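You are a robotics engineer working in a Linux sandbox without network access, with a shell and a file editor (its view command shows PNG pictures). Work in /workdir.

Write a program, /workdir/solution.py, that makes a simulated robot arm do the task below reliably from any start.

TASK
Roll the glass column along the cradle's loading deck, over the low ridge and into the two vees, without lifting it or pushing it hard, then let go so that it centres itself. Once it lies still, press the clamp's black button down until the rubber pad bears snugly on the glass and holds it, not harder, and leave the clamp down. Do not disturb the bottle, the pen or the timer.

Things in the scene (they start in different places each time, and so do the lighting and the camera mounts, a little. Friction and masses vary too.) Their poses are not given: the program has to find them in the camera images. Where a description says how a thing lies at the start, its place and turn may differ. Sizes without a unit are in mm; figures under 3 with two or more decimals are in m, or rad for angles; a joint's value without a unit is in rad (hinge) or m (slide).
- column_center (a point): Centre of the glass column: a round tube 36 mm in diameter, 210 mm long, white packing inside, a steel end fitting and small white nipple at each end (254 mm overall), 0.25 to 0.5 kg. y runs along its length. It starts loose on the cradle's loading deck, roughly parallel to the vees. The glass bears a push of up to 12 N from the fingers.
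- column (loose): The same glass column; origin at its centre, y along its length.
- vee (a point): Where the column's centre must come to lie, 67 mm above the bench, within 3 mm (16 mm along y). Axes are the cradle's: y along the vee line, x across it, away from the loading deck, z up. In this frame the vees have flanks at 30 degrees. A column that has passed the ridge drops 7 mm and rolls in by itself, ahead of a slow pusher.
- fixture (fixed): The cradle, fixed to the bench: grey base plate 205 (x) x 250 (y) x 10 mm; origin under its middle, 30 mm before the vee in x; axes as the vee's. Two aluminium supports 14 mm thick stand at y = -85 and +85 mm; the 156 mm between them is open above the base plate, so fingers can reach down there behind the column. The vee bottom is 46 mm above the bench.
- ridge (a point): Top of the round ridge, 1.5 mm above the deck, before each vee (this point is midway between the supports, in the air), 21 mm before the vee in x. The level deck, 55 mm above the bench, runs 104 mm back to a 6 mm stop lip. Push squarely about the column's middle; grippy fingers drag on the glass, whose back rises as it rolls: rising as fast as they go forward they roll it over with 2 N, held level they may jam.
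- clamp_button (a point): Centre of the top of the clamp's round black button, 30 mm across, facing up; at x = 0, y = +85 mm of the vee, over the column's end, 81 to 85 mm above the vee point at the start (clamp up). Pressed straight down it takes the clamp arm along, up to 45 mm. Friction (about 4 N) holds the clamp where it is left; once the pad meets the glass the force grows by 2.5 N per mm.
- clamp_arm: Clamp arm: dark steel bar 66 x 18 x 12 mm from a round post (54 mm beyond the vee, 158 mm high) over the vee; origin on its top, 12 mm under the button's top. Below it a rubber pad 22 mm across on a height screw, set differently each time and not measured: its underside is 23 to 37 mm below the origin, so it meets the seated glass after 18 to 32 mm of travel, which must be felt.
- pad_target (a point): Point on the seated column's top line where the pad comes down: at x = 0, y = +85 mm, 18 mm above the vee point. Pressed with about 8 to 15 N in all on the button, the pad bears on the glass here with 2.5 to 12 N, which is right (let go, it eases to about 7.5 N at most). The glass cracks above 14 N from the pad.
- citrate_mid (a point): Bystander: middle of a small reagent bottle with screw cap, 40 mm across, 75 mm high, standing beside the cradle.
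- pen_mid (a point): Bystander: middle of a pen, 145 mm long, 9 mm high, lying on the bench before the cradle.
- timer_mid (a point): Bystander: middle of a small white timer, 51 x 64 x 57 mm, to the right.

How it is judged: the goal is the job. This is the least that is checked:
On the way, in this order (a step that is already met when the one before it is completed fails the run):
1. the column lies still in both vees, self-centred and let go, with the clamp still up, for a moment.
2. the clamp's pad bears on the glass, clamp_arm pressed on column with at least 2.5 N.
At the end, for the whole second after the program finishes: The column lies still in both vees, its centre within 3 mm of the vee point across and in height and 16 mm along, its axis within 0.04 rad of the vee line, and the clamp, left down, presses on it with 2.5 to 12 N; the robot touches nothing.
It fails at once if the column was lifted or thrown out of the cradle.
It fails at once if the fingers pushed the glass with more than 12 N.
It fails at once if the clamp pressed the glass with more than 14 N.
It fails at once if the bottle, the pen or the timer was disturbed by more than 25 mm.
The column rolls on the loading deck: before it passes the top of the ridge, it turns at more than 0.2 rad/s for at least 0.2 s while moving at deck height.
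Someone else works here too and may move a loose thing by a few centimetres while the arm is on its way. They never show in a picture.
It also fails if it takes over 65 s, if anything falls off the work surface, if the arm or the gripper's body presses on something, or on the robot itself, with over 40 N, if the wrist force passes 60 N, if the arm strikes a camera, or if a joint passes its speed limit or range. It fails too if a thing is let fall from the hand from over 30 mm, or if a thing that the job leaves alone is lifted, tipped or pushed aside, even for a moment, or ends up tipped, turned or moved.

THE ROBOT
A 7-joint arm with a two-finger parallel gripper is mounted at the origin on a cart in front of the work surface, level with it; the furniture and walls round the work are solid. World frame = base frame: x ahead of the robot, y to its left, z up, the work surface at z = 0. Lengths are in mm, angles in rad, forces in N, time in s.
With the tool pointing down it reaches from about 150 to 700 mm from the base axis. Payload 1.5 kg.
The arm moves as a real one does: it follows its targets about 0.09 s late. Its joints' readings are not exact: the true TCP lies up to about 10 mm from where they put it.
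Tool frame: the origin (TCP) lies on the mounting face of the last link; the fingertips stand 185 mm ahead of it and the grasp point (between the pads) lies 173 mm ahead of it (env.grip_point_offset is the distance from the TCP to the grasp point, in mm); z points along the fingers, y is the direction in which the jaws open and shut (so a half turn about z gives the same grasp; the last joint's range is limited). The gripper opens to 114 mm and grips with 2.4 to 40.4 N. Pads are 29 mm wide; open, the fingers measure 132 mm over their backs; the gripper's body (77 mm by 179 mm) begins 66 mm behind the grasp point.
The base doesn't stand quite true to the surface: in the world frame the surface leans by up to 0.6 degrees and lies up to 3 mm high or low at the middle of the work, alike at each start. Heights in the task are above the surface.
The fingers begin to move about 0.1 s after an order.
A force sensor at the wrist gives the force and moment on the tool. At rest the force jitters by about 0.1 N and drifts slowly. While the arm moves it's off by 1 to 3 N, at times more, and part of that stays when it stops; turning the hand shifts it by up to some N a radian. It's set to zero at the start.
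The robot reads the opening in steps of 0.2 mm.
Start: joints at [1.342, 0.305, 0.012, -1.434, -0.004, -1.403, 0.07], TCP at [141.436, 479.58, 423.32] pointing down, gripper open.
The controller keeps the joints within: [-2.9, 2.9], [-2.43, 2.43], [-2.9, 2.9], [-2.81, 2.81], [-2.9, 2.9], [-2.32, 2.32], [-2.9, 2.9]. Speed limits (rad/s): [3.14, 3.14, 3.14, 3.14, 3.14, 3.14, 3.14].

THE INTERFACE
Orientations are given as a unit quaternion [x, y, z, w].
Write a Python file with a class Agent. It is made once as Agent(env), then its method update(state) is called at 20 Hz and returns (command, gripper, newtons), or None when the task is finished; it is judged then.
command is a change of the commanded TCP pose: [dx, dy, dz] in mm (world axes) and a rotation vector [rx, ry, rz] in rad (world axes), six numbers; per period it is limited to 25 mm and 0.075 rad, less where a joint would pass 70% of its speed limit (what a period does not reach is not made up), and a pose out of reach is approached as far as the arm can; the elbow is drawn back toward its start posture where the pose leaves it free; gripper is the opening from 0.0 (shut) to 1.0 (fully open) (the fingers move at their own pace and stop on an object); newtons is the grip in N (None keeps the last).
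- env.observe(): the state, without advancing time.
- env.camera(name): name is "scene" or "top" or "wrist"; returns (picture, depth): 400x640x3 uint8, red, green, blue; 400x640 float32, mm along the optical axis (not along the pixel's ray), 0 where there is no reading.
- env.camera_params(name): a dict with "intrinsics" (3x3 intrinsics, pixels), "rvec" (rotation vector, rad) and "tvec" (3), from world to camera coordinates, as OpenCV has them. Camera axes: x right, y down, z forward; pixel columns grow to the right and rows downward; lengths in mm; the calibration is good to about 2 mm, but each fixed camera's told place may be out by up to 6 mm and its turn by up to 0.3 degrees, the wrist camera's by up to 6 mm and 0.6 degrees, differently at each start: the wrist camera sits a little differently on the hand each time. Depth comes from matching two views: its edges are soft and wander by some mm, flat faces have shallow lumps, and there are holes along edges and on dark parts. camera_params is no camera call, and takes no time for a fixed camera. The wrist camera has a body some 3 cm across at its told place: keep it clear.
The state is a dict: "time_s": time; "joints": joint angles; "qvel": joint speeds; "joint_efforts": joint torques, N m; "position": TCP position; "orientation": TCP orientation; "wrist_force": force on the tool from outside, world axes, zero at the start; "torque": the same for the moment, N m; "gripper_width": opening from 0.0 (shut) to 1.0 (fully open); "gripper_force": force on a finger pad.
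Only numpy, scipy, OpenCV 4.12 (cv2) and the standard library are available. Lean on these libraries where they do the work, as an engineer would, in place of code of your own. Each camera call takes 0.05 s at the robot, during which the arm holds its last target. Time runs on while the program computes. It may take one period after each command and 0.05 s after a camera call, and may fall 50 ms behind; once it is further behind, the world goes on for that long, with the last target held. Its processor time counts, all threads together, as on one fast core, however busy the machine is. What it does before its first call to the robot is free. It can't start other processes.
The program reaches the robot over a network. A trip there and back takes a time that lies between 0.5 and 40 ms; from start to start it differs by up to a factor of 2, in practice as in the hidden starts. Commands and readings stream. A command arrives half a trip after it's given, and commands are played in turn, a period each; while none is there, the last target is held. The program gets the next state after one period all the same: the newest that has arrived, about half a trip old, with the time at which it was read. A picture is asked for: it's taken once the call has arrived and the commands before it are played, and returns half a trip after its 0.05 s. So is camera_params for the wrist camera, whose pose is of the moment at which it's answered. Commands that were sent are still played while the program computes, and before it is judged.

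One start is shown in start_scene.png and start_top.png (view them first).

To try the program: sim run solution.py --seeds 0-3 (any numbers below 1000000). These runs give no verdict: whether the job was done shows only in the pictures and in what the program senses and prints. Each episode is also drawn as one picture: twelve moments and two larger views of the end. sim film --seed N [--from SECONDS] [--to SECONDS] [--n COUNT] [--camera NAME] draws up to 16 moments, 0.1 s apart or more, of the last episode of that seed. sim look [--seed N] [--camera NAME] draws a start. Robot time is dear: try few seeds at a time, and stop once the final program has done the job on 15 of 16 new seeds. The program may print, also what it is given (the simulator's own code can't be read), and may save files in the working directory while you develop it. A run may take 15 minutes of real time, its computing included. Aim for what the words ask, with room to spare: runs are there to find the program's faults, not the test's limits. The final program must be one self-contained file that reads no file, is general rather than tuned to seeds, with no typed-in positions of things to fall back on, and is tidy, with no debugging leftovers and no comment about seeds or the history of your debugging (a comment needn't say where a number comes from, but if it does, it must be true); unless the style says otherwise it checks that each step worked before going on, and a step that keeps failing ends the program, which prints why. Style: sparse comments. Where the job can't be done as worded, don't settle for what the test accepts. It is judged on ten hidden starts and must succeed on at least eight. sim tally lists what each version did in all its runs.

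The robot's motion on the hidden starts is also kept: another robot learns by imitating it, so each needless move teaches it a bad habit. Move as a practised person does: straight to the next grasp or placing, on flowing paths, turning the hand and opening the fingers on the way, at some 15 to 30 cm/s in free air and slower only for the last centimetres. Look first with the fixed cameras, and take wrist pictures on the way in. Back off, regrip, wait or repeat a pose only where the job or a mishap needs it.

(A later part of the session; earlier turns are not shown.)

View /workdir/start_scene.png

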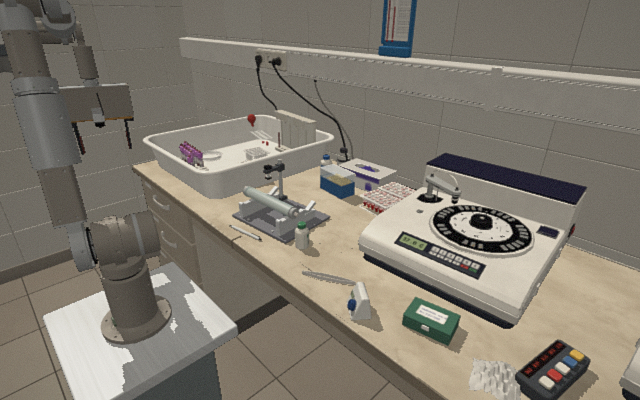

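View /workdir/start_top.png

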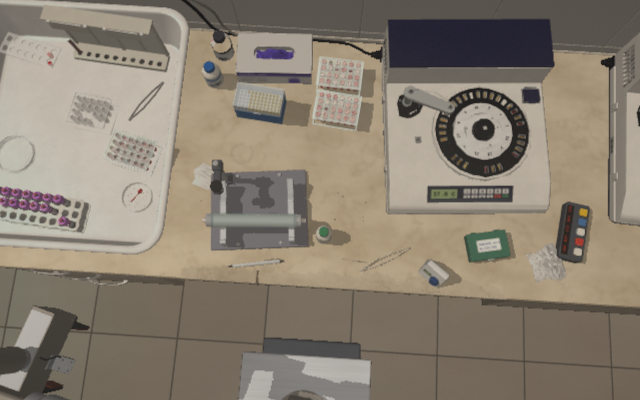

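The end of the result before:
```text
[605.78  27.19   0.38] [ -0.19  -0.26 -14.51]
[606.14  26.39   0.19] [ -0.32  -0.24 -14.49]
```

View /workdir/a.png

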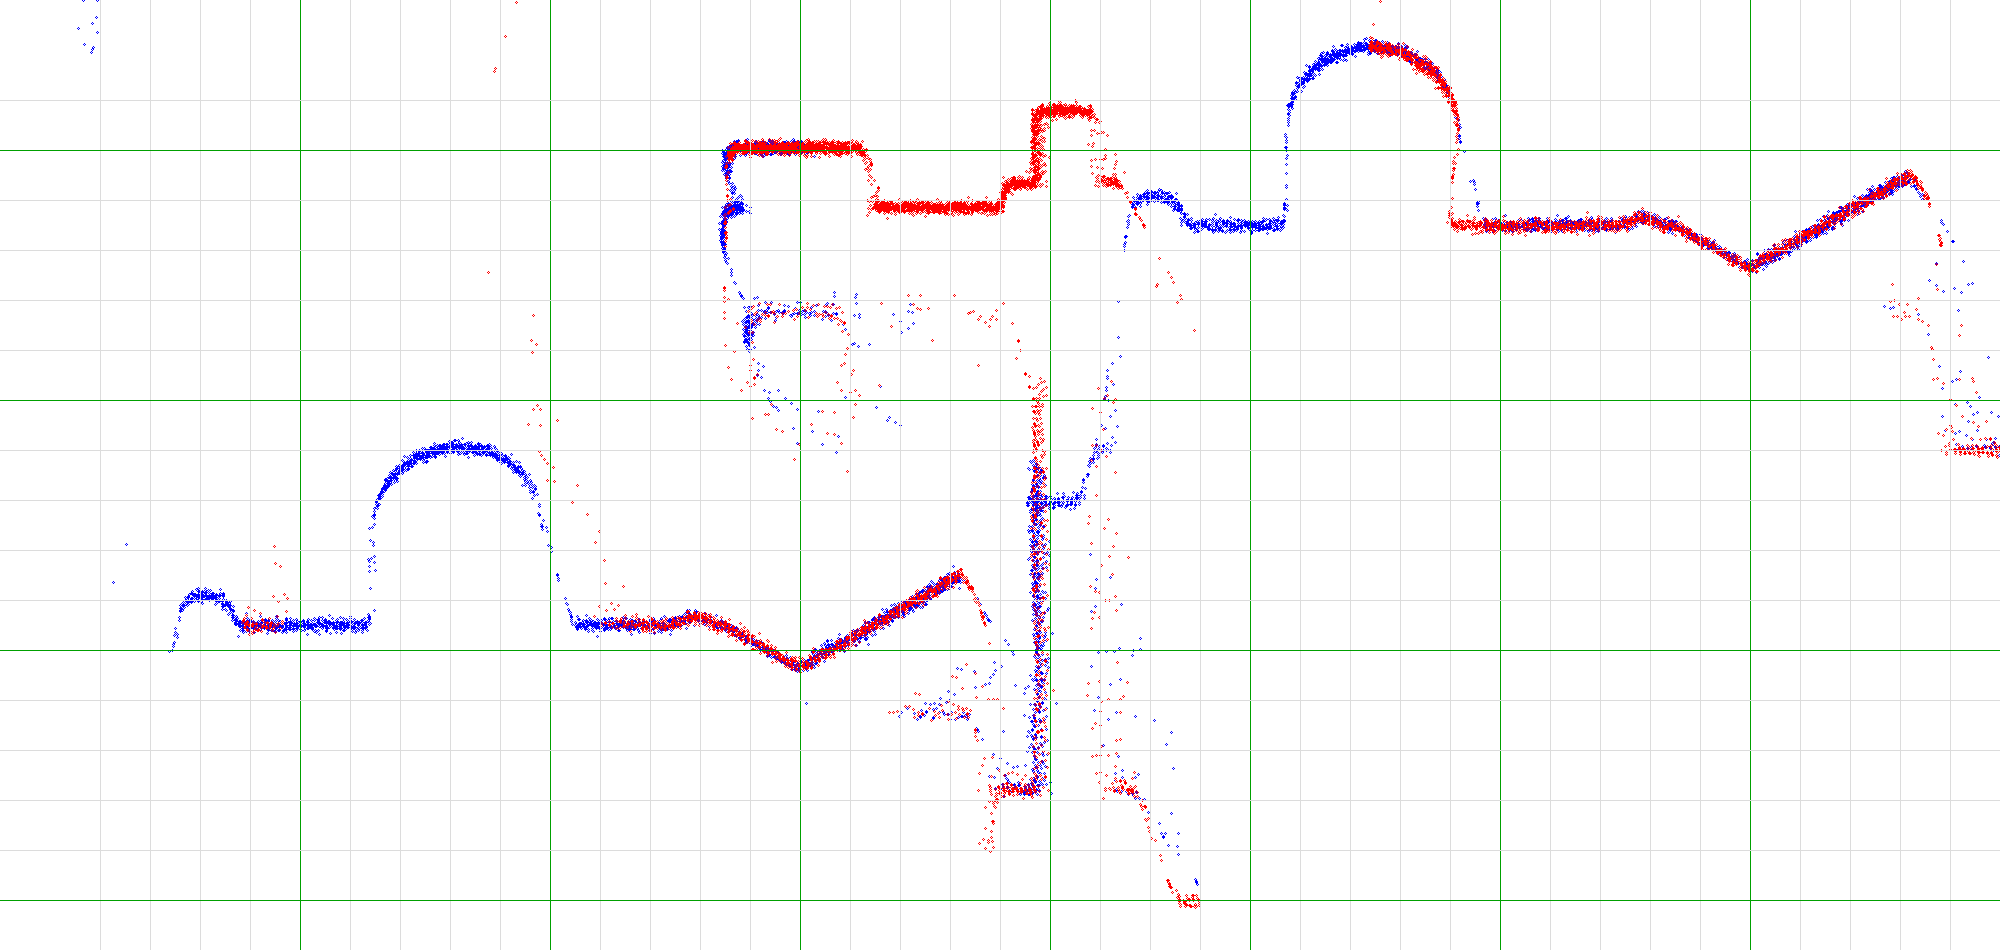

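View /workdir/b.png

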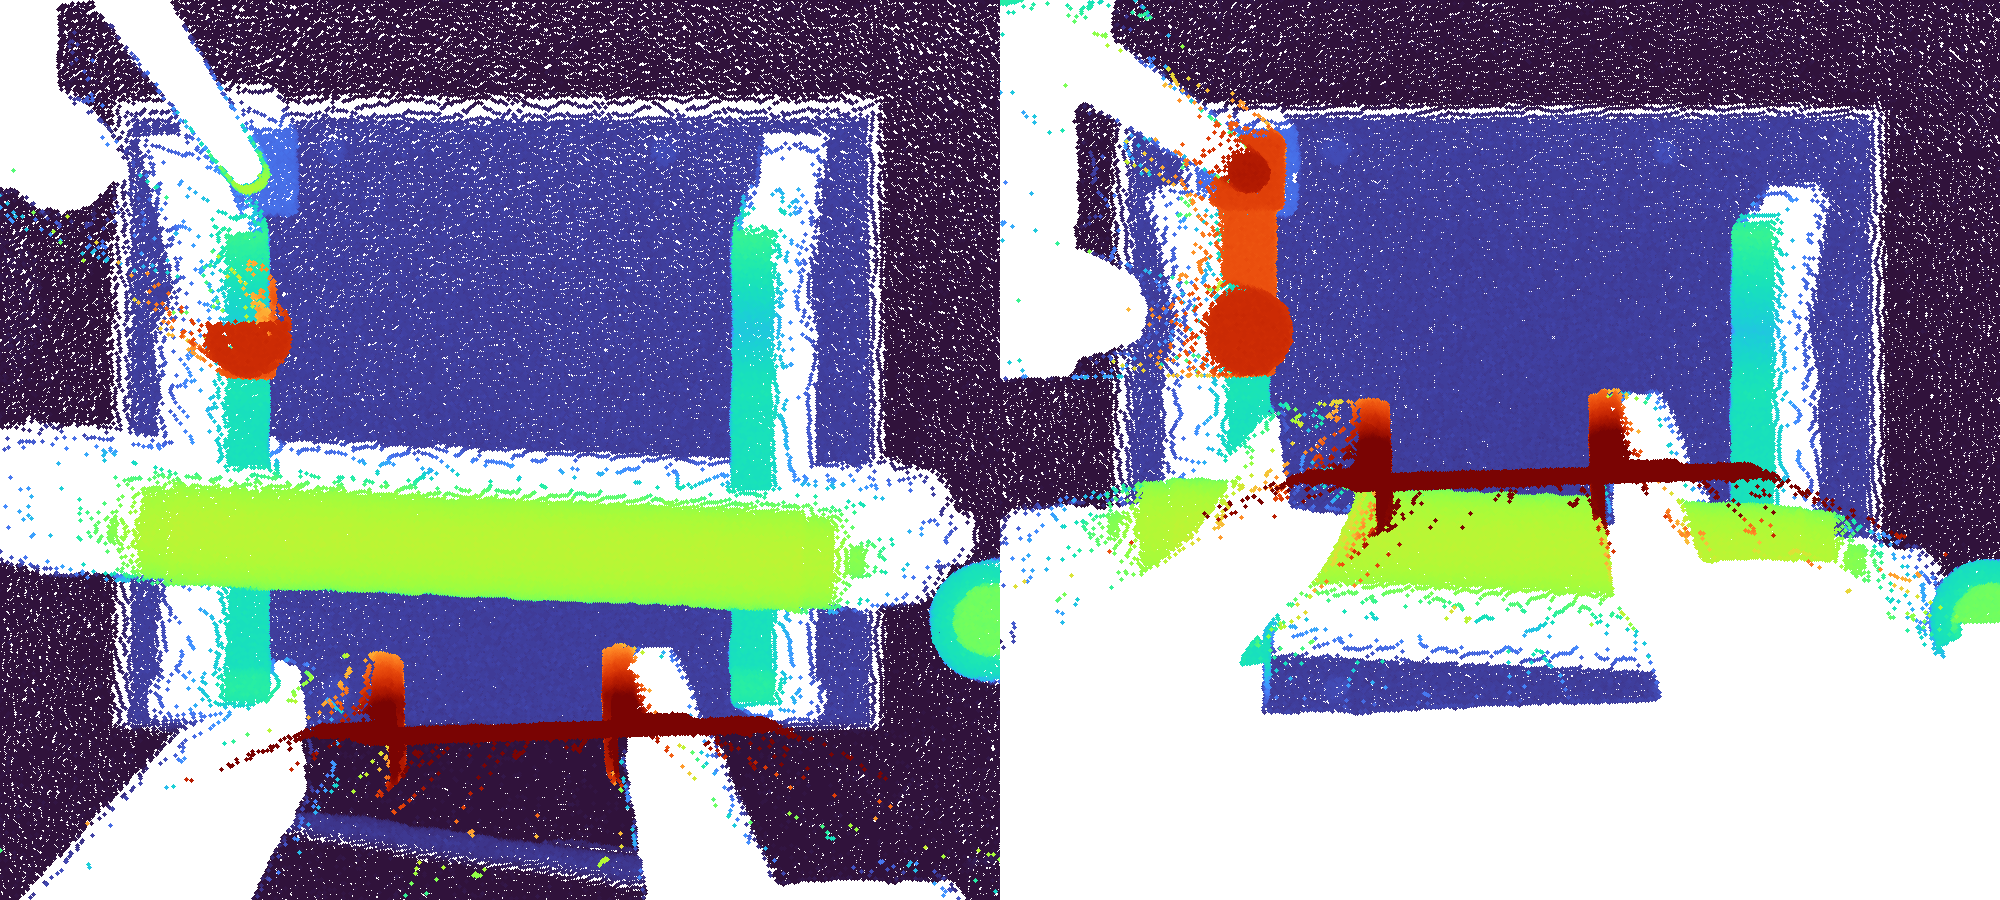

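```bash
cd /workdir; cat > dev/perc.py <<'E'
import cv2
import numpy as np
from scipy.optimize import least_squares
from scipy.spatial.transform import Rotation

# Cradle frame: origin on the bench under the vee point, axes as the vee's. Lengths in mm.
RADIUS = 18.0
PLATE_TOP, DECK_TOP, SEAT_HEIGHT = 10.0, 55.0, 67.0
SUPPORT_Y, RIDGE_X = 85.0, -21.0
BUTTON_RADIUS, BUTTON_UP = 15.0, 150.0
SUPPORT_PROFILE = ([-125, -115, -113, -26, -21, -15.6, 0, 33], [61, 61, 55, 55, 56.5, 55, 46, 65])

FINGER_TIP, FINGER_HALF_WIDTH, FULL_OPENING = 185.0, 14.5, 114.0


class Failure(Exception):
    pass


class Pose:
    def __init__(self, rot, pos):
        self.rot, self.pos = rot, np.asarray(pos, float)

    def __call__(self, points):
        return np.asarray(points) @ self.rot.as_matrix().T + self.pos

    def __mul__(self, other):
        return Pose(self.rot * other.rot, self(other.pos))

    def inv(self):
        return Pose(self.rot.inv(), -self.rot.inv().apply(self.pos))


def camera_pose(params):
    return Pose(Rotation.from_rotvec(np.ravel(params["rvec"])), np.ravel(params["tvec"])).inv()


def unproject(depth, intrinsics, stride=1):
    """Points in the camera frame, without the smeared readings along depth edges."""
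    kernel = np.ones((3, 3), np.uint8)
    sharp = cv2.dilate(depth, kernel) - depth < 0.04 * depth
    rows, cols = np.nonzero(sharp[::stride, ::stride])
    pixels = np.c_[cols * stride, rows * stride, np.ones(len(rows))]
    return pixels @ np.linalg.inv(intrinsics).T * depth[rows * stride, cols * stride, None]


def thin(points, count):
    return points[::max(1, len(points) // count)]


def cradle_distance(points):
    """Signed distance, roughly, from points in the cradle frame to the bench and the cradle."""
    x, y, z = points.T
    plate = np.maximum.reduce([abs(x + 30) - 102.5, abs(y) - 125, z - PLATE_TOP])
    supports = np.maximum.reduce([abs(x + 46) - 79, abs(abs(y) - SUPPORT_Y) - 7,
                                  z - np.interp(x, *SUPPORT_PROFILE)])
    post = np.maximum(np.hypot(x - 54, y - SUPPORT_Y) - 7, z - 158)
    return np.minimum.reduce([z, plate, supports, post])


def fit_cradle(points, guess):
    local = guess.inv()(points)
    x, y, z = local.T
    near = (abs(x + 30) < 125) & (abs(y) < 140) & (z > -15)
    raised = near & (z > 22) & (abs(abs(y) - SUPPORT_Y) < 30) & ((z < 70) | (x > 30))
    if raised.sum() < 100:
        return None
    local = np.vstack([thin(local[raised], 700), thin(local[near & (z < 22)], 400)])

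    def misfit(p):
        return cradle_distance(local @ Rotation.from_rotvec(p[3:] / 100).as_matrix().T + p[:3])

    p = np.zeros(6)
    for scale in (5.0, 1.0):
        p = least_squares(misfit, p, loss="cauchy", f_scale=scale, ftol=1e-3, max_nfev=12).x
    if np.mean(abs(misfit(p)) < 4) < 0.6:
        return None
    return guess * Pose(Rotation.from_rotvec(p[3:] / 100), p[:3]).inv()


def find_cradle(points):
    """Match a height template of the cradle against the bench, at each plausible turn."""
    cell, corner, shape = 6.0, np.array([200.0, -540.0]), (120, 180)
    index = np.floor((points[:, :2] - corner) / cell).astype(int)
    inside = np.all((index >= 0) & (index < shape), axis=1)
    z = points[inside, 2]
    bench = np.median(z[abs(z) < 20])
    heights = np.zeros(shape, np.float32)
    np.maximum.at(heights, tuple(index[inside].T), (z - bench).astype(np.float32))
    grid = np.mgrid[-27:28, -27:28] * cell
    matches = []
    for yaw in np.radians(np.arange(-60, 61, 5)):
        c, s = np.cos(yaw), np.sin(yaw)
        x, y = c * grid[0] + s * grid[1] - 30, c * grid[1] - s * grid[0]
        template = np.full(x.shape, PLATE_TOP, np.float32)
        template[(x > -120) & (x < -25)] = 35
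        template[(abs(abs(y) - SUPPORT_Y) < 7) & (abs(x + 46) < 79)] = DECK_TOP
        template[(abs(y - SUPPORT_Y) < 12) & (x > -15) & (x < 66)] = BUTTON_UP - 8
        mask = ((abs(x + 30) < 102) & (abs(y) < 125)).astype(np.float32)
        cost, _, (col, row), _ = cv2.minMaxLoc(cv2.matchTemplate(heights, template, cv2.TM_SQDIFF, mask=mask))
        vee = corner + (np.array([row, col]) + 27.5) * cell + [30 * c, 30 * s]
        matches.append((cost / mask.sum(), yaw, *vee))
    _, yaw, x, y = min(matches)
    return fit_cradle(points, Pose(Rotation.from_euler("z", yaw), [x, y, bench]))


def fit_column(local):
    x, y, z = local.T
    band = local[(x > -135) & (x < 30) & (abs(y) < 150) & (z > 70) & (z < 98)]
    crown = band[(band[:, 2] > 77) & (abs(band[:, 1]) < 100)]
    if len(crown) < 100:
        return None
    middle = np.median(crown[:, 0])
    sample = thin(band[(abs(band[:, 0] - middle) < 30) & (abs(band[:, 1]) < 100)], 500)

    def misfit(p, q=sample):
        return np.hypot(q[:, 0] - p[0] - p[1] * q[:, 1] / 100, q[:, 2] - p[2]) - RADIUS

    p = least_squares(misfit, [middle, 0, SEAT_HEIGHT + 3], loss="soft_l1", ftol=1e-3).x
    if np.mean(abs(misfit(p)) < 3) < 0.6:
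        return None
    ends = np.percentile(band[abs(misfit(p, band)) < 2.5, 1], [0.5, 99.5])
    return p[0], p[1]/100, p[2], ends.mean(), ends[1]-ends[0]


def mount_shift(points, half_gap):
    x, y, z = points.T
    finger = points[(z > 120) & (z < 200) & (abs(x) < 30) & (abs(abs(y) - half_gap) < 22)]
    pads = finger[(finger[:, 2] > 145) & (finger[:, 2] < 172)]
    front = np.percentile(pads[:, 0], 85)
    inner = pads[(pads[:, 0] < front - 5) & (pads[:, 0] > front - 22), 1]
    middle = (np.median(inner[inner > 0]) + np.median(inner[inner < 0])) / 2
    face = finger[abs(finger[:, 0] - front) < 1.5]
    tip = np.percentile(face[:, 2], 99.5)
    return np.array([FINGER_HALF_WIDTH - front, -middle, FINGER_TIP - tip])
E
cat > dev/t1.py <<'E'
import sys,glob,pickle,time; sys.path.insert(0,'dev')
from perc import *
np.set_printoptions(precision=2,suppress=True,linewidth=200)
tool=lambda s:Pose(Rotation.from_quat(s['orientation']),s['position'])
def show(F): return np.r_[F.pos,np.degrees(F.rot.as_rotvec())]
for f in sorted(glob.glob('data/g*.pkl')):
    d=pickle.load(open(f,'rb'));(im,dep),p=d['top'];t=time.process_time();P=camera_pose(p)(unproject(dep,p['intrinsics']));F=find_cradle(P)
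    print(f,show(F),np.array(fit_column(F.inv()(P))),round(time.process_time()-t,3))
for f in sorted(glob.glob('data/p*.pkl')):
    d=pickle.load(open(f,'rb'));print(f)
    q=d['pics'][1];P=camera_pose(q['p'])(unproject(q['im'][1],q['p']['intrinsics']));F=F0=find_cradle(P);print('  top',show(F),np.array(fit_column(F.inv()(P))))
    q=d['pics'][0];K=q['p']['intrinsics'];M=tool(q['o2']).inv()*camera_pose(q['p']);T=M(unproject(q['im'][1],K));sh=mount_shift(T,57);print('  shift',sh)
    for q in d['pics'][2:-1]:
        t=time.process_time();T=M(unproject(q['im'][1],K,2));hg=q['o1']['gripper_width']*57
        s2=mount_shift(M(unproject(q['im'][1],K)),hg) if hg>30 else 0;t=time.process_time();T=M(unproject(q['im'][1],K,3))+sh
        T=T[(T[:,2]>190)|(T[:,0]>19)&(T[:,2]>120)];P=tool(q['o1'])(T);F=fit_cradle(P,F0)
        if F is None: print('none');continue
        c=fit_column(F.inv()(P));dt=time.process_time()-t
        a=d['log'][min(q['n'],len(d['log'])-1)-1][0];v=(q['o1']['position']-a['position'])/(q['o1']['time_s']-a['time_s'])
        print('  %.2f'%q['t0'],show(F),np.array(c),s2,'v',v,round(dt,3))
E
OMP_NUM_THREADS=1 python dev/t1.py
```

```text
data/g0.pkl [609.86  33.98   5.61   0.4    0.08 -13.95] [-70.62   0.07  71.35   3.76 220.78] 0.108
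data/g1.pkl [576.11  45.44  -0.89  -0.07   0.51   2.78] [-88.18   0.02  71.77  -2.33 222.83] 0.087
data/g2.pkl [577.93 169.67  -1.22  -0.34   0.39 -16.48] [-64.73  -0.03  72.24   9.59 221.79] 0.088
data/g3.pkl [591.04 139.78  -1.55   0.78  -0.06  16.57] [-76.83   0.05  71.83  -2.42 222.41] 0.087
data/g4.pkl [543.21  71.9   -6.14  -0.27  -0.24  -7.73] [-88.9    0.04  72.77  -5.98 225.95] 0.089
data/g5.pkl [618.63  79.99  -8.58   0.5    0.35 -15.12] [-70.85   0.    72.49  -4.72 223.34] 0.09
data/p577_47.pkl
  top [576.19  44.98  -1.05  -0.22   0.56   2.73] [-87.66   0.01  72.02  -2.23 222.06]
  shift [ 0.19 -0.58  6.14]
  2.21 [588.59  32.93  -4.55   0.63  -0.51   0.99] [-88.77   0.03  73.06  -0.33 228.64] [ 0.26 -0.53  6.2 ] v [  93.68 -190.69  -39.32] 0.017
  2.76 [587.17  40.59  -3.73   0.44  -0.37   1.9 ] [-88.75   0.03  73.03  -1.14 227.78] [ 0.17 -0.57  5.68] v [  50.04 -100.26  -31.03] 0.014
  3.72 [584.18  47.65  -2.59   0.26  -0.23   2.71] [-89.02   0.03  73.02  -1.06 227.77] [-0.12 -0.52  5.74] v [-3.37 -3.69 -0.57] 0.015
  4.17 [586.39  47.29  -6.26   0.21  -0.21   2.78] [-89.1    0.04  73.01  -1.07 228.51] [-0.03 -0.48  5.87] v [ 46.88  -2.06 -71.61] 0.018
  5.12 [584.76  47.45  -1.72   0.18  -0.32   2.87] [-89.07   0.04  73.    -1.37 228.33] [-0.11 -0.5   5.5 ] v [2.05 0.57 4.73] 0.017
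  6.17 [584.43  47.44  -2.13   0.17  -0.28   2.89] [-88.98   0.04  73.06  -1.26 227.89] [-0.06 -0.49  4.95] v [-0.06  0.27 -0.17] 0.015
  7.73 [584.05  46.07  -2.35   0.13  -0.13   2.82] [-89.12   0.03  72.86 -22.58 187.48] [-0.14 -0.52  6.3 ] v [ 1.54  1.46 -0.59] 0.016
  10.08 [583.27  45.01  -4.01   0.07  -0.25   2.54] [-89.52   0.03  72.99 -13.13 202.12] 0 v [ 1.7  -2.45 -0.49] 0.014
data/p581_169.pkl
  top [578.84 170.06  -1.4    0.32  -0.13 -16.65] [-64.25  -0.04  72.45   7.82 226.18]
  shift [ 3.51 -2.23  5.5 ]
  2.22 [583.9  158.54  -4.49   0.94  -0.36 -18.53] [-64.3   -0.03  72.85   8.55 227.03] [ 3.58 -2.25  5.12] v [ 107.69 -101.99  -46.14] 0.018
  2.77 [583.55 164.43  -3.05   0.85  -0.48 -17.48] [-63.98  -0.02  72.8    8.54 227.98] [ 3.51 -2.25  5.27] v [ 61.76 -44.57 -28.93] 0.016
  3.73 [579.96 170.14  -2.01   0.73  -0.22 -16.46] [-63.86  -0.02  72.84   8.06 227.08] [ 3.28 -2.11  5.85] v [ 0.82 -4.    3.99] 0.013
  4.17 [582.65 168.72  -6.11   0.61  -0.12 -16.5 ] [-64.32  -0.02  72.77   7.8  228.11] [ 3.23 -2.11  5.77] v [ 49.73 -13.96 -66.13] 0.015
  5.13 [580.06 169.24  -2.1    0.64  -0.21 -16.43] [-64.36  -0.02  72.83   8.03 227.76] [ 3.29 -2.15  6.  ] v [-0.07  2.09 -2.66] 0.015
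  6.18 [579.88 169.46  -1.88   0.62  -0.25 -16.36] [-64.15  -0.02  72.76   7.8  227.48] [ 3.32 -2.16  5.92] v [ 0.07 -0.43  0.16] 0.013
  7.74 [579.61 168.15  -1.81   0.56  -0.27 -16.4 ] [-64.27  -0.02  72.7    7.63 228.06] [ 3.33 -2.08  5.97] v [-1.85  7.23 -0.82] 0.013
  10.09 [579.25 166.51  -3.88   0.47  -0.37 -16.62] [-64.36  -0.02  72.74  -9.58 189.54] 0 v [ 1.58 -2.48 -0.23] 0.014
data/p596_140.pkl
  top [591.43 139.56  -1.77   0.67   0.27  16.07] [-78.54   0.02  71.93  -1.51 221.86]
  shift [2.75 3.71 5.29]
  2.22 [610.69 118.13  -3.48   0.43  -0.58  13.93] [-81.41   0.01  72.83  -1.   227.41] [2.72 3.69 5.34] v [ 107.98 -179.22  -43.96] 0.022
  2.77 [608.45 122.06  -3.05   0.16  -0.47  14.64] [-81.32   0.01  72.75  -1.49 227.75] [2.66 3.76 4.97] v [ 53.3 -95.6 -32. ] 0.018
  3.73 [603.85 129.36  -2.13   0.02  -0.26  15.45] [-81.45   0.01  72.75  -1.97 226.4 ] [2.33 3.66 4.46] v [-4.22 -4.25 -1.24] 0.017
  4.17 [605.84 129.93  -6.76  -0.07  -0.23  15.47] [-81.29   0.01  72.88  -1.53 226.61] [2.45 3.56 4.7 ] v [ 42.31  12.77 -73.36] 0.017
  5.13 [604.47 129.41  -1.47  -0.06  -0.37  15.45] [-81.43   0.01  72.74  -1.82 227.86] [2.37 0.76 4.64] v [2.16 0.41 4.16] 0.016
  6.18 [603.92 129.41  -2.    -0.07  -0.3   15.43] [-81.27   0.01  72.82  -2.29 227.91] [2.48 3.72 4.51] v [-0.08  0.05 -0.2 ] 0.017
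  7.74 [604.02 128.25  -2.18  -0.13  -0.15  15.46] [-81.39   0.01  72.62 -22.29 186.61] [2.42  nan 4.68] v [ 1.43  0.55 -0.93] 0.016
  10.09 [603.26 127.77  -3.44  -0.04  -0.28  15.23] [-81.24   0.01  72.76  -9.85 210.81] 0 v [ 1.83 -2.33 -0.56] 0.015
data/p616_31.pkl
  top [610.26  33.49   6.04   0.38  -0.33 -14.1 ] [-70.86   0.07  71.26   4.38 222.18]
  shift [ 4.5  -1.23  3.36]
  2.20 [615.19  12.51  -2.07   0.25  -0.69 -16.51] [-71.89   0.04  72.59   5.15 225.91] [ 4.38 -1.23  2.76] v [ 120.48 -173.32  -46.14] 0.015
  2.76 [615.07  20.4   -1.26   0.05  -0.66 -15.47] [-71.55   0.05  72.52   4.89 227.11] [ 4.39 -1.17  3.89] v [ 70.38 -88.45 -25.08] 0.014
  3.71 [611.07  27.26  -1.16  -0.15  -0.35 -14.5 ] [-71.59   0.04  72.54   4.23 227.08] [ 4.06 -1.14  3.2 ] v [-4.24 -2.27 -1.39] 0.013
  4.17 [613.07  26.01  -5.01  -0.22  -0.24 -14.6 ] [-71.54   0.04  72.53   4.42 227.02] [ 4.07 -1.13  1.96] v [ 47.28 -16.59 -72.05] 0.013
  5.12 [611.75  27.39  -0.71  -0.18  -0.44 -14.45] [-71.74   0.04  72.56   4.34 226.54] [ 4.07 -1.18  3.18] v [2.09 1.23 2.87] 0.014
  6.17 [611.27  27.37  -1.09  -0.18  -0.35 -14.46] [-71.56   0.05  72.53   4.48 226.66] [ 4.05 -1.1   3.2 ] v [-0.1   0.26  0.14] 0.015
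  7.73 [611.29  26.69  -1.32  -0.27  -0.32 -14.5 ] [-71.5    0.05  72.45   4.45 227.54] [ 4.15 -1.13  3.36] v [ 1.61  1.07 -0.54] 0.016
  10.08 [610.29  25.94  -2.36  -0.43  -0.36 -14.65] [-71.76   0.04  72.65 -12.26 191.94] 0 v [ 1.4  -3.73 -0.27] 0.013
numpy/_core/fromnumeric.py:3860: RuntimeWarning: Mean of empty slice.
  return _methods._mean(a, axis=axis, dtype=dtype,
numpy/_core/_methods.py:144: RuntimeWarning: invalid value encountered in scalar divide
  ret = ret.dtype.type(ret / rcount)
```

```bash
cd /workdir; cat > solution.py <<'E'
"""Roll the glass column into the cradle's vees, then press the clamp down onto it."""
from collections import namedtuple

import cv2
import numpy as np
from scipy.interpolate import BSpline
from scipy.optimize import least_squares
from scipy.spatial.transform import Rotation

# Cradle frame: origin on the bench under the vee point, axes as the vee's. Units: mm, s, N, rad.
RADIUS = 18.0
PLATE_TOP, DECK_TOP, SEAT_HEIGHT = 10.0, 55.0, 67.0
SUPPORT_Y, RIDGE_X = 85.0, -21.0
SUPPORT_PROFILE = ([-125, -115, -113, -26, -21, -15.6, 0, 33], [61, 61, 55, 55, 56.5, 55, 46, 65])
BUTTON_UP, BUTTON_OVER_ARM = 150.0, 12.0
BUTTON_ON_GLASS = (120.0, 134.0)  # range of the button's height when the pad meets the glass
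PAD_STIFFNESS, PAD_FORCE = 2.5, 7.0

PERIOD, EXPOSURE = 0.05, 0.05
START_TCP = (141.436, 479.58, 423.32)  # commanded at the start; the first reading is a little off it
FINGER_TIP, FINGER_HALF_WIDTH, FULL_OPENING = 185.0, 14.5, 114.0
ACCELERATION = 600.0

# Leaning back keeps the gripper's body off the clamp and makes the glass less apt to jam.
LEAN = np.radians(20)
FINGER_UP = np.array([-np.sin(LEAN), 0, np.cos(LEAN)])
FINGER_FRONT = np.array([np.cos(LEAN), 0, np.sin(LEAN)])
HAND_DOWN = Rotation.from_euler("x", np.pi)
HAND_LEANING = Rotation.from_euler("y", -LEAN) * HAND_DOWN
PUSH_OPENING = 0.6
DEEPEST_REACH = 41.0  # of the tips past the contact; any more and they come too near the base plate
PUSH_LIMIT = 6.0

Column = namedtuple("Column", "x y z skew")


class Failure(Exception):
    pass


class Pose:
    def __init__(self, rot, pos):
        self.rot, self.pos = rot, np.asarray(pos, float)

    def __call__(self, points):
        return np.asarray(points) @ self.rot.as_matrix().T + self.pos

    def __mul__(self, other):
        return Pose(self.rot * other.rot, self(other.pos))

    def inv(self):
        return Pose(self.rot.inv(), -self.rot.inv().apply(self.pos))


def turn_towards(start, goal, share):
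    return Rotation.from_rotvec(share * (goal * start.inv()).as_rotvec()) * start


def tool_pose(state):
    return Pose(Rotation.from_quat(state["orientation"]), state["position"])


def camera_pose(params):
    return Pose(Rotation.from_rotvec(np.ravel(params["rvec"])), np.ravel(params["tvec"])).inv()


def unproject(depth, intrinsics, stride=1):
    """Points in the camera frame, without the smeared readings along depth edges."""
    sharp = cv2.dilate(depth, np.ones((3, 3), np.uint8)) - depth < 0.04 * depth
    rows, cols = (stride * i for i in np.nonzero(sharp[::stride, ::stride]))
    pixels = np.c_[cols, rows, np.ones(len(rows))]
    return pixels @ np.linalg.inv(intrinsics).T * depth[rows, cols, None]


def thin(points, count):
    return points[::max(1, len(points) // count)]


def mount_error(points):
    """Shift that puts the open fingers, seen in the tool frame, where they really are."""
    x, y, z = points.T
    fingers = points[(z > 120) & (z < 200) & (abs(x) < 30) & (abs(abs(y) - FULL_OPENING / 2) < 22)]
    pads = fingers[(fingers[:, 2] > 145) & (fingers[:, 2] < 172)]
    if len(pads) < 200:
        raise Failure("the wrist camera does not see the fingers")
    front = np.percentile(pads[:, 0], 85)
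    inner = pads[(pads[:, 0] < front - 5) & (pads[:, 0] > front - 22), 1]
    sides = inner[inner > 0], inner[inner < 0]
    middle = np.mean([np.median(side) - np.sign(side[0]) * FULL_OPENING / 2 for side in sides if len(side)])
    tip = np.percentile(fingers[abs(fingers[:, 0] - front) < 1.5, 2], 99.5)
    return np.array([FINGER_HALF_WIDTH - front, -middle, FINGER_TIP - tip])


def cradle_distance(points):
    """Signed distance, roughly, from points in the cradle frame to the bench and the cradle."""
    x, y, z = points.T
    plate = np.maximum.reduce([abs(x + 30) - 102.5, abs(y) - 125, z - PLATE_TOP])
    supports = np.maximum.reduce([abs(x + 46) - 79, abs(abs(y) - SUPPORT_Y) - 7,
                                  z - np.interp(x, *SUPPORT_PROFILE)])
    post = np.maximum(np.hypot(x - 54, y - SUPPORT_Y) - 7, z - 158)
    return np.minimum.reduce([z, plate, supports, post])


def fit_cradle(points, guess):
    local = guess.inv()(points)
    x, y, z = local.T
    near = (abs(x + 30) < 125) & (abs(y) < 140) & (z > -20)
    raised = near & (z > 22) & (abs(abs(y) - SUPPORT_Y) < 30) & ((z < 70) | (x > 30))
    if raised.sum() < 100:
        return None
    local = np.vstack([thin(local[raised], 700), thin(local[near & (z < 22)], 400)])

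    def misfit(p):
        return cradle_distance(local @ Rotation.from_rotvec(p[3:] / 100).as_matrix().T + p[:3])

    p = np.zeros(6)
    for scale in (5.0, 1.0):
        p = least_squares(misfit, p, loss="cauchy", f_scale=scale, ftol=1e-3, max_nfev=15).x
    if np.mean(abs(misfit(p)) < 4) < 0.6:
        return None
    return guess * Pose(Rotation.from_rotvec(p[3:] / 100), p[:3]).inv()


def find_cradle(points):
    """Match a height template of the cradle against the bench at each turn, and refine the best."""
    cell, corner, shape, half = 6.0, np.array([200.0, -540.0]), (120, 180), 27
    index = np.floor((points[:, :2] - corner) / cell).astype(int)
    inside = np.all((index >= 0) & (index < shape), axis=1)
    z = points[inside, 2]
    bench = np.median(z[abs(z) < 20])
    heights = np.zeros(shape, np.float32)
    np.maximum.at(heights, tuple(index[inside].T), (z - bench).astype(np.float32))
    grid = np.mgrid[-half:half + 1, -half:half + 1] * cell
    matches = []
    for yaw in np.radians(np.arange(-60, 61, 5)):
        c, s = np.cos(yaw), np.sin(yaw)
        x, y = c * grid[0] + s * grid[1] - 30, c * grid[1] - s * grid[0]
        template = np.full(x.shape, PLATE_TOP, np.float32)
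        template[(x > -120) & (x < -25)] = 35  # the column, averaged over where it may lie
        template[(abs(abs(y) - SUPPORT_Y) < 7) & (abs(x + 46) < 79)] = DECK_TOP
        template[(abs(y - SUPPORT_Y) < 12) & (x > -15) & (x < 66)] = BUTTON_UP - 8
        mask = ((abs(x + 30) < 102) & (abs(y) < 125)).astype(np.float32)
        costs = cv2.matchTemplate(heights, template, cv2.TM_SQDIFF, mask=mask)
        cost, _, (col, row), _ = cv2.minMaxLoc(costs)
        vee = corner + (np.array([row, col]) + half + 0.5) * cell + [30 * c, 30 * s]
        matches.append((cost / mask.sum(), yaw, *vee))
    _, yaw, x, y = min(matches)
    return fit_cradle(points, Pose(Rotation.from_euler("z", yaw), [x, y, bench]))


def fit_column(local, last_y):
    """Fit a cylinder to points in the cradle frame; y stays last_y unless both ends show."""
    x, y, z = local.T
    band = local[(x > -135) & (x < 30) & (abs(y) < 150) & (z > 70) & (z < 98)]
    glass = band[abs(band[:, 1]) < 100]
    crown = glass[glass[:, 2] > 77]
    if len(crown) < 100:
        return None
    middle = np.median(crown[:, 0])
    sample = thin(glass[abs(glass[:, 0] - middle) < 30], 500)

    def misfit(p, q=sample):
        return np.hypot(q[:, 0] - p[0] - p[1] * q[:, 1] / 100, q[:, 2] - p[2]) - RADIUS

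    p = least_squares(misfit, [middle, 0, SEAT_HEIGHT + 3], loss="soft_l1", ftol=1e-3).x
    if np.mean(abs(misfit(p)) < 3) < 0.6:
        return None
    ends = np.percentile(band[abs(misfit(p, band)) < 2.5, 1], [0.5, 99.5])
    return Column(p[0], ends.mean() if np.ptp(ends) > 218 else last_y, p[2], p[1] / 100)


def button_height(local):
    x, y, z = local.T
    arm = z[(x > 20) & (x < 36) & (abs(y - SUPPORT_Y) < 6) & (z > 85) & (z < BUTTON_UP)]
    return np.median(arm) + BUTTON_OVER_ARM if len(arm) > 5 else None


def seated(column):
    return abs(column.x) < 2.5 and abs(column.z - SEAT_HEIGHT) < 2.5 and abs(column.skew) < 0.03


def reach_at(x):
    """How far the tips reach past the contact with a column at x.

    Rolling uses up a mm of finger for each mm of travel. The fingers are too short for the
    whole deck, so they rise at the full rate only on the last stretch, where it matters.
    """
    return min(DEEPEST_REACH, 8.0 + RIDGE_X - x)


def tip_against(x, y, reach):
    """Fingertip position at which the fingers touch a column at x, y on the deck."""
    return np.array([x, y, DECK_TOP + RADIUS]) - (RADIUS + FINGER_HALF_WIDTH) * FINGER_FRONT - reach * FINGER_UP


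def time_path(points, speeds, start_speed):
    """Sample, once a period, the spline over the control points within their speed limits.

    Returns the control points' weights and the distance still to go at each sample.
    """
    n = len(points)
    basis = BSpline(np.r_[0, 0, np.linspace(0, 1, n - 1), 1, 1], np.eye(n), 2)
    u = np.linspace(0, 1, 300)
    steps = np.linalg.norm(np.diff(basis(u) @ points, axis=0), axis=1)
    run = np.r_[0, np.cumsum(steps)]
    squares = (basis(u) @ speeds) ** 2
    squares[0] = start_speed ** 2
    gain = 2 * ACCELERATION * run
    squares = np.minimum(np.minimum.accumulate(squares - gain) + gain,
                         np.minimum.accumulate((squares + gain)[::-1])[::-1] - gain)
    speed = np.sqrt(np.maximum(squares, 4.0))
    times = np.r_[0, np.cumsum(2 * steps / (speed[1:] + speed[:-1]))]
    ticks = np.linspace(0, times[-1], int(np.ceil(times[-1] / PERIOD)) + 1)[1:]
    return basis(np.interp(ticks, times, u)), run[-1] - np.interp(ticks, times, run)


class Agent:
    def __init__(self, env):
        self.env = env
        self.script = self.run()
        self.opening = 1.0
        self.speed = 0.0

    def update(self, state):
        self.state = state
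        try:
            return next(self.script, None)
        except Failure as why:
            print(f"Stopped: {why}.")
            return None

    def run(self):
        self.rot = tool_pose(self.state).rot
        self.tip = START_TCP + self.rot.apply([0, 0, FINGER_TIP])
        self.survey()
        self.calibrate_wrist()
        for _ in range(3):
            if (yield from self.reach_behind()):
                yield from self.roll()
                yield from self.move_over_button()
                if (yield from self.wait_for_column()):
                    break
        else:
            raise Failure("the column is not in the vees after three tries")
        yield from self.press()
        self.check_result()

    # Sensing

    def survey(self):
        params = self.env.camera_params("top")
        for _ in range(3):
            points = camera_pose(params)(unproject(self.env.camera("top")[1], params["intrinsics"]))
            self.cradle = find_cradle(points)
            self.column = self.cradle and fit_column(self.cradle.inv()(points), 0.0)
            if self.column:
                return
        raise Failure("the top camera does not show the cradle with the column on it")

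    def calibrate_wrist(self):
        params = self.env.camera_params("wrist")
        self.intrinsics = params["intrinsics"]
        self.mount = tool_pose(self.env.observe()).inv() * camera_pose(params)
        self.mount.pos += mount_error(self.mount(unproject(self.env.camera("wrist")[1], self.intrinsics)))

    def look(self):
        """Update cradle, column and button from a wrist picture. True if it showed the column."""
        before = self.env.observe()
        depth = self.env.camera("wrist")[1]
        after = self.env.observe()
        share = 1 - EXPOSURE / max(after["time_s"] - before["time_s"], EXPOSURE)
        a, b = tool_pose(before), tool_pose(after)
        tool = Pose(turn_towards(a.rot, b.rot, share), a.pos + share * (b.pos - a.pos))
        points = self.mount(unproject(depth, self.intrinsics, 3))
        x, y, z = points.T
        hand = (z < 120) | ((z < FINGER_TIP + 5) & (x < FINGER_HALF_WIDTH + 4))
        points = tool(points[~hand])
        cradle = fit_cradle(points, self.cradle)
        if cradle is None:
            return False
        self.cradle = cradle
        local = cradle.inv()(points)
        self.button = button_height(local)
        column = fit_column(local, self.column.y)
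        self.column = column or self.column
        return column is not None

    def force(self):
        return np.array(self.state["wrist_force"])

    def actual_tip(self):
        return self.cradle.inv()(tool_pose(self.state)([0, 0, FINGER_TIP]))

    # Moving

    def step(self, tip, rot=None):
        rot = self.rot if rot is None else rot
        shift = tip - self.tip - rot.apply([0, 0, FINGER_TIP]) + self.rot.apply([0, 0, FINGER_TIP])
        turn = (rot * self.rot.inv()).as_rotvec()
        self.speed = np.linalg.norm(tip - self.tip) / PERIOD
        self.tip, self.rot = tip, rot
        return np.r_[shift, turn], self.opening, None

    def hold(self, seconds):
        for _ in range(round(seconds / PERIOD)):
            yield self.step(self.tip)

    def glide(self, plan, speeds, hand, turned_by=0.0):
        """Yield (command, distance to go) along a spline from here over the points of plan().

        The points and the hand's orientation are in the cradle frame. The path eases over to
        follow any change in the estimates. The turn is complete with turned_by mm to go.
        """
        start, start_rot = self.tip, self.rot
        points, goal_rot = self.cradle(plan()), self.cradle.rot * hand
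        weights, to_go = time_path(np.vstack([start, points]), np.r_[speeds[0], speeds], self.speed)
        turning = max(1, np.count_nonzero(to_go >= turned_by))
        for i, (weight, left) in enumerate(zip(weights, to_go), 1):
            points += 0.25 * (self.cradle(plan()) - points)
            goal_rot = turn_towards(goal_rot, self.cradle.rot * hand, 0.25)
            share = min(1.0, i / turning)
            rot = turn_towards(start_rot, goal_rot, share * share * (3 - 2 * share))
            yield self.step(weight @ np.vstack([start, points]), rot), left

    def move(self, points, speeds, hand):
        for command, _ in self.glide(lambda: np.array(points), speeds, hand):
            yield command

    def back_out(self):
        here = self.cradle.inv()(self.tip)
        self.speed = 0.0
        yield from self.move([here + 15 * FINGER_UP - 6 * FINGER_FRONT,
                              here + max(130 - here[2], 30) * FINGER_UP - 12 * FINGER_FRONT],
                             [150, 0], HAND_LEANING)
        self.look()

    # The job

    def reach_behind(self):
        """Bring the fingers down behind the column. False if they had to back out."""
        def plan():
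            x = self.column.x - 2
            end = tip_against(x - 0.5 * PUSH_OPENING * FULL_OPENING * abs(self.column.skew),
                              np.clip(self.column.y, -15, 15), reach_at(x))
            behind = end - 11 * FINGER_FRONT
            heights = np.array([200, 125, 85, end[2] + 6])
            return np.vstack([behind + np.outer((heights - end[2]) / FINGER_UP[2], FINGER_UP), end])

        self.opening = PUSH_OPENING
        looks, free = [175, 110], None
        for command, _ in self.glide(plan, [300, 200, 120, 70, 25], HAND_LEANING, turned_by=110):
            yield command
            if looks and self.cradle.inv()(self.tip)[2] < looks[0]:
                looks.pop(0)
                expected = self.column.x
                seen = self.look()
                free = self.force()
                if not looks and (not seen or self.column.x < expected - 7):
                    break
            if not looks and np.linalg.norm(self.force() - free) > PUSH_LIMIT:
                break
        else:
            self.look()
            return True
        yield from self.back_out()
        return False

    def roll(self):
        """Go forward and up with the back of the glass until it is past the ridge."""
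        x, y = self.column.x, self.cradle.inv()(self.tip)[1]
        run_up = max(RIDGE_X - 18, x + 4)
        stops = [x + 1, run_up, (run_up + RIDGE_X + 11) / 2, RIDGE_X + 11]
        points = np.array([tip_against(stop, y, reach_at(stop)) for stop in stops])
        free = self.force()
        for command, _ in self.glide(lambda: points, [35, 55, 45, 50], HAND_LEANING):
            yield command
            if np.linalg.norm(self.force() - free) > PUSH_LIMIT:
                yield from self.back_out()
                return

    def move_over_button(self):
        here = self.cradle.inv()(self.tip)
        points = np.array([[here[0] + 4, here[1], max(here[2] + 20, 100)], [-30, here[1] + 10, 180],
                           [0, SUPPORT_Y, 182], [0, SUPPORT_Y, BUTTON_UP + 9]])
        self.opening = 0.0
        self.earlier = None
        looked = False
        for command, _ in self.glide(lambda: points, [180, 220, 150, 0], HAND_DOWN, turned_by=20):
            yield command
            if not looked and self.cradle.inv()(self.tip)[2] > 160:
                looked = True
                self.earlier = self.column if self.look() else None

    def wait_for_column(self):
        """Watch until the column lies still. True if it does so in the vees."""
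        for _ in range(15):
            now = self.column if self.look() else None
            if now and self.earlier and abs(now.x - self.earlier.x) < 0.6:
                return seated(now)
            self.earlier = now
            yield from self.hold(0.25)
        raise Failure("the column was not seen to come to rest")

    def press(self):
        """Press the button until the force is PAD_FORCE above the clamp's friction, then let go."""
        down = self.cradle.rot.apply([0, 0, -1])
        free, sliding, friction = [], [], None
        settled = 0
        while settled < 3:
            aim = self.cradle.inv()(self.tip)
            height = self.actual_tip()[2]
            force = -self.force() @ down
            if height > BUTTON_UP + 4 or not free:
                free.append(force)
            force -= np.median(free)
            if BUTTON_ON_GLASS[1] + 2 < height < BUTTON_UP - 6:
                sliding.append(force)
            friction = np.clip(np.median(sliding), 2.5, 5.5) if sliding else 4.0
            pad = force - friction
            speed = np.clip(4 * (aim[2] - BUTTON_ON_GLASS[1] - 2), 8, 35)
            if pad > 1.5 and height < BUTTON_ON_GLASS[1] + 4:
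                underway = 0
                speed = np.clip(3.0 * (PAD_FORCE - pad) / PAD_STIFFNESS - 1, 0, speed)
            settled = settled + 1 if pad > PAD_FORCE - 1.2 else 0
            if force > 16 or aim[2] < BUTTON_ON_GLASS[0] - 12:
                break
            yield self.step(self.tip + speed * PERIOD * down)
        self.pressed = height, pad
        self.speed = 0.0
        yield from self.move([aim + [0, 0, 20], aim + [0, 0, 40]], [150, 0], HAND_DOWN)
        if settled < 3:
            raise Failure(f"the press ended at {force:.1f} N with the button {height:.0f} mm above the bench")

    def check_result(self):
        if not self.look() or self.button is None:
            raise Failure("the last picture does not show the column and the clamp")
        height, pad = self.pressed
        print(self.column, self.button, self.pressed)
E
cat > dev/wrap.py <<'E'
import pickle, numpy as np
src=open('/workdir/solution.py').read()
exec(src)
Base=Agent
class Agent(Base):
    def __init__(s,env):
        super().__init__(env);s.log=[];s.looks=[];s.phase='';s.pics=[]
        cam=env.camera
    def look(s):
        r=super().look()
        s.looks.append((s.state['time_s'],r,s.column,s.button,s.cradle.pos,s.actual_tip()))
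        print('look %.2f'%s.state['time_s'],r,np.round(s.column,3),s.button and round(s.button,1),s.cradle.pos.round(1),s.actual_tip().round(1))
        return r
    def survey(s):
        super().survey();s.name='%d_%d'%tuple(s.cradle.pos[:2]);print(s.name,np.round(s.column,3),np.degrees(s.cradle.rot.as_rotvec()).round(1))
    def update(s,st):
        r=super().update(st)
        g=s.script.gi_yieldfrom if s.script.gi_frame else None
        s.log.append((st['time_s'],g.__name__ if g else '',s.cradle.inv()(s.tip),s.actual_tip(),s.cradle.rot.inv().apply(st['wrist_force']),st['gripper_width'],st['joints']))
        if r is None: pickle.dump(s.log,open(f'/workdir/data/L{s.name}.pkl','wb'))
        return r
E
cat > dev/pl.py <<'E'
import pickle,sys,numpy as np
np.set_printoptions(precision=2,suppress=True,linewidth=200,floatmode='fixed')
for t,ph,c,a,f,g,j in pickle.load(open(f'data/L{sys.argv[1]}.pkl','rb')):
    if len(sys.argv)<3 or ph in sys.argv[2:]: print('%.2f'%t,ph[:6],c,a,f,round(g,2))
E
sim run dev/wrap.py --seeds 2-3
```

```text
seed 2: ran (12.85 s, 0.07 s of it while the program computed)
  peaks (forces smoothed over 0.04 s; joint_speed as a share of its limit): {'wrist_N': 10.92, 'joint_speed': 0.4}
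  printed:
    609_34 [-7.0121e+01  4.9270e+00  7.1871e+01  5.3000e-02] [  0.4   0.1 -13.9]
    look 2.13 True [-7.1654e+01  4.7290e+00  7.2544e+01  4.2000e-02] None [611.1  27.9  -0.9] [-197.3   31.1  188.4]
    look 2.58 True [-7.1641e+01  4.4150e+00  7.2596e+01  4.5000e-02] None [611.5  27.4  -2.4] [-138.8    1.4  125.4]
    look 3.74 True [-7.1402e+01  4.4150e+00  7.2660e+01  4.5000e-02] None [610.6  28.1  -1.1] [-92.7   2.6  22.8]
    look 5.94 True [ 2.7000e-01  4.4150e+00  6.6635e+01 -1.0000e-03] 150.4 [610.4  25.9  -1.6] [-29.3  12.3 159. ]
    look 7.14 True [-6.0000e-02  2.9310e+00  6.6734e+01  0.0000e+00] 150.7 [610.   26.2  -2. ] [  1.2  84.5 160.1]
    look 11.50 True [-0.135  2.653 66.709 -0.   ] 124.6 [610.2  26.1  -2. ] [  0.7  84.4 166.1]
    Column(x=np.float64(-0.1354868840747539), y=np.float64(2.652527142767326), z=np.float64(66.70859123757089), skew=np.float64(-0.00012382130740664528)) 124.5502528778588 (np.float64(128.69145974478278), np.float64(6.0320532502450055))
seed 3: ran (11.84 s, 0.07 s of it while the program computed)
  peaks (forces smoothed over 0.04 s; joint_speed as a share of its limit): {'wrist_N': 11.99, 'joint_speed': 0.4}
  printed:
    576_45 [-8.8630e+01 -4.5100e-01  7.1701e+01  2.7000e-02] [-0.2  0.7  3.4]
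    look 2.18 True [-8.8972e+01 -1.1020e+00  7.3121e+01  3.5000e-02] None [584.3  48.4  -3.4] [-198.3   23.1  182.9]
    look 2.58 True [-8.8874e+01 -1.3710e+00  7.3001e+01  3.2000e-02] None [584.2  47.4  -2.4] [-158.    -3.8  122.7]
    look 3.73 True [-8.9082e+01 -1.3710e+00  7.3091e+01  3.4000e-02] None [584.2  46.8  -2. ] [-110.9   -1.6   23.4]
    look 6.23 True [ 0.119 -1.371 66.992  0.   ] 152.3 [583.6  45.7  -3.2] [-30.3   5.8 150.6]
    look 7.49 True [ 1.290e-01 -1.804e+00  6.702e+01 -2.000e-03] 152.6 [582.7  45.2  -4. ] [  1.4  85.  160. ]
    look 10.49 True [ 1.3100e-01 -2.1030e+00  6.7131e+01 -7.0000e-03] 131.0 [582.6  45.1  -4.1] [  1.   84.8 173.7]
    Column(x=np.float64(0.13091660273614136), y=np.float64(-2.103065517585108), z=np.float64(67.13116481080175), skew=np.float64(-0.006861842632342171)) 131.01235306642008 (np.float64(135.90764540751138), np.float64(5.912744017949386))
seed 2 drawn, picture: /workdir/pics/film_12_2.png
seed 3 drawn, picture: /workdir/pics/film_12_3.png
2 run
```

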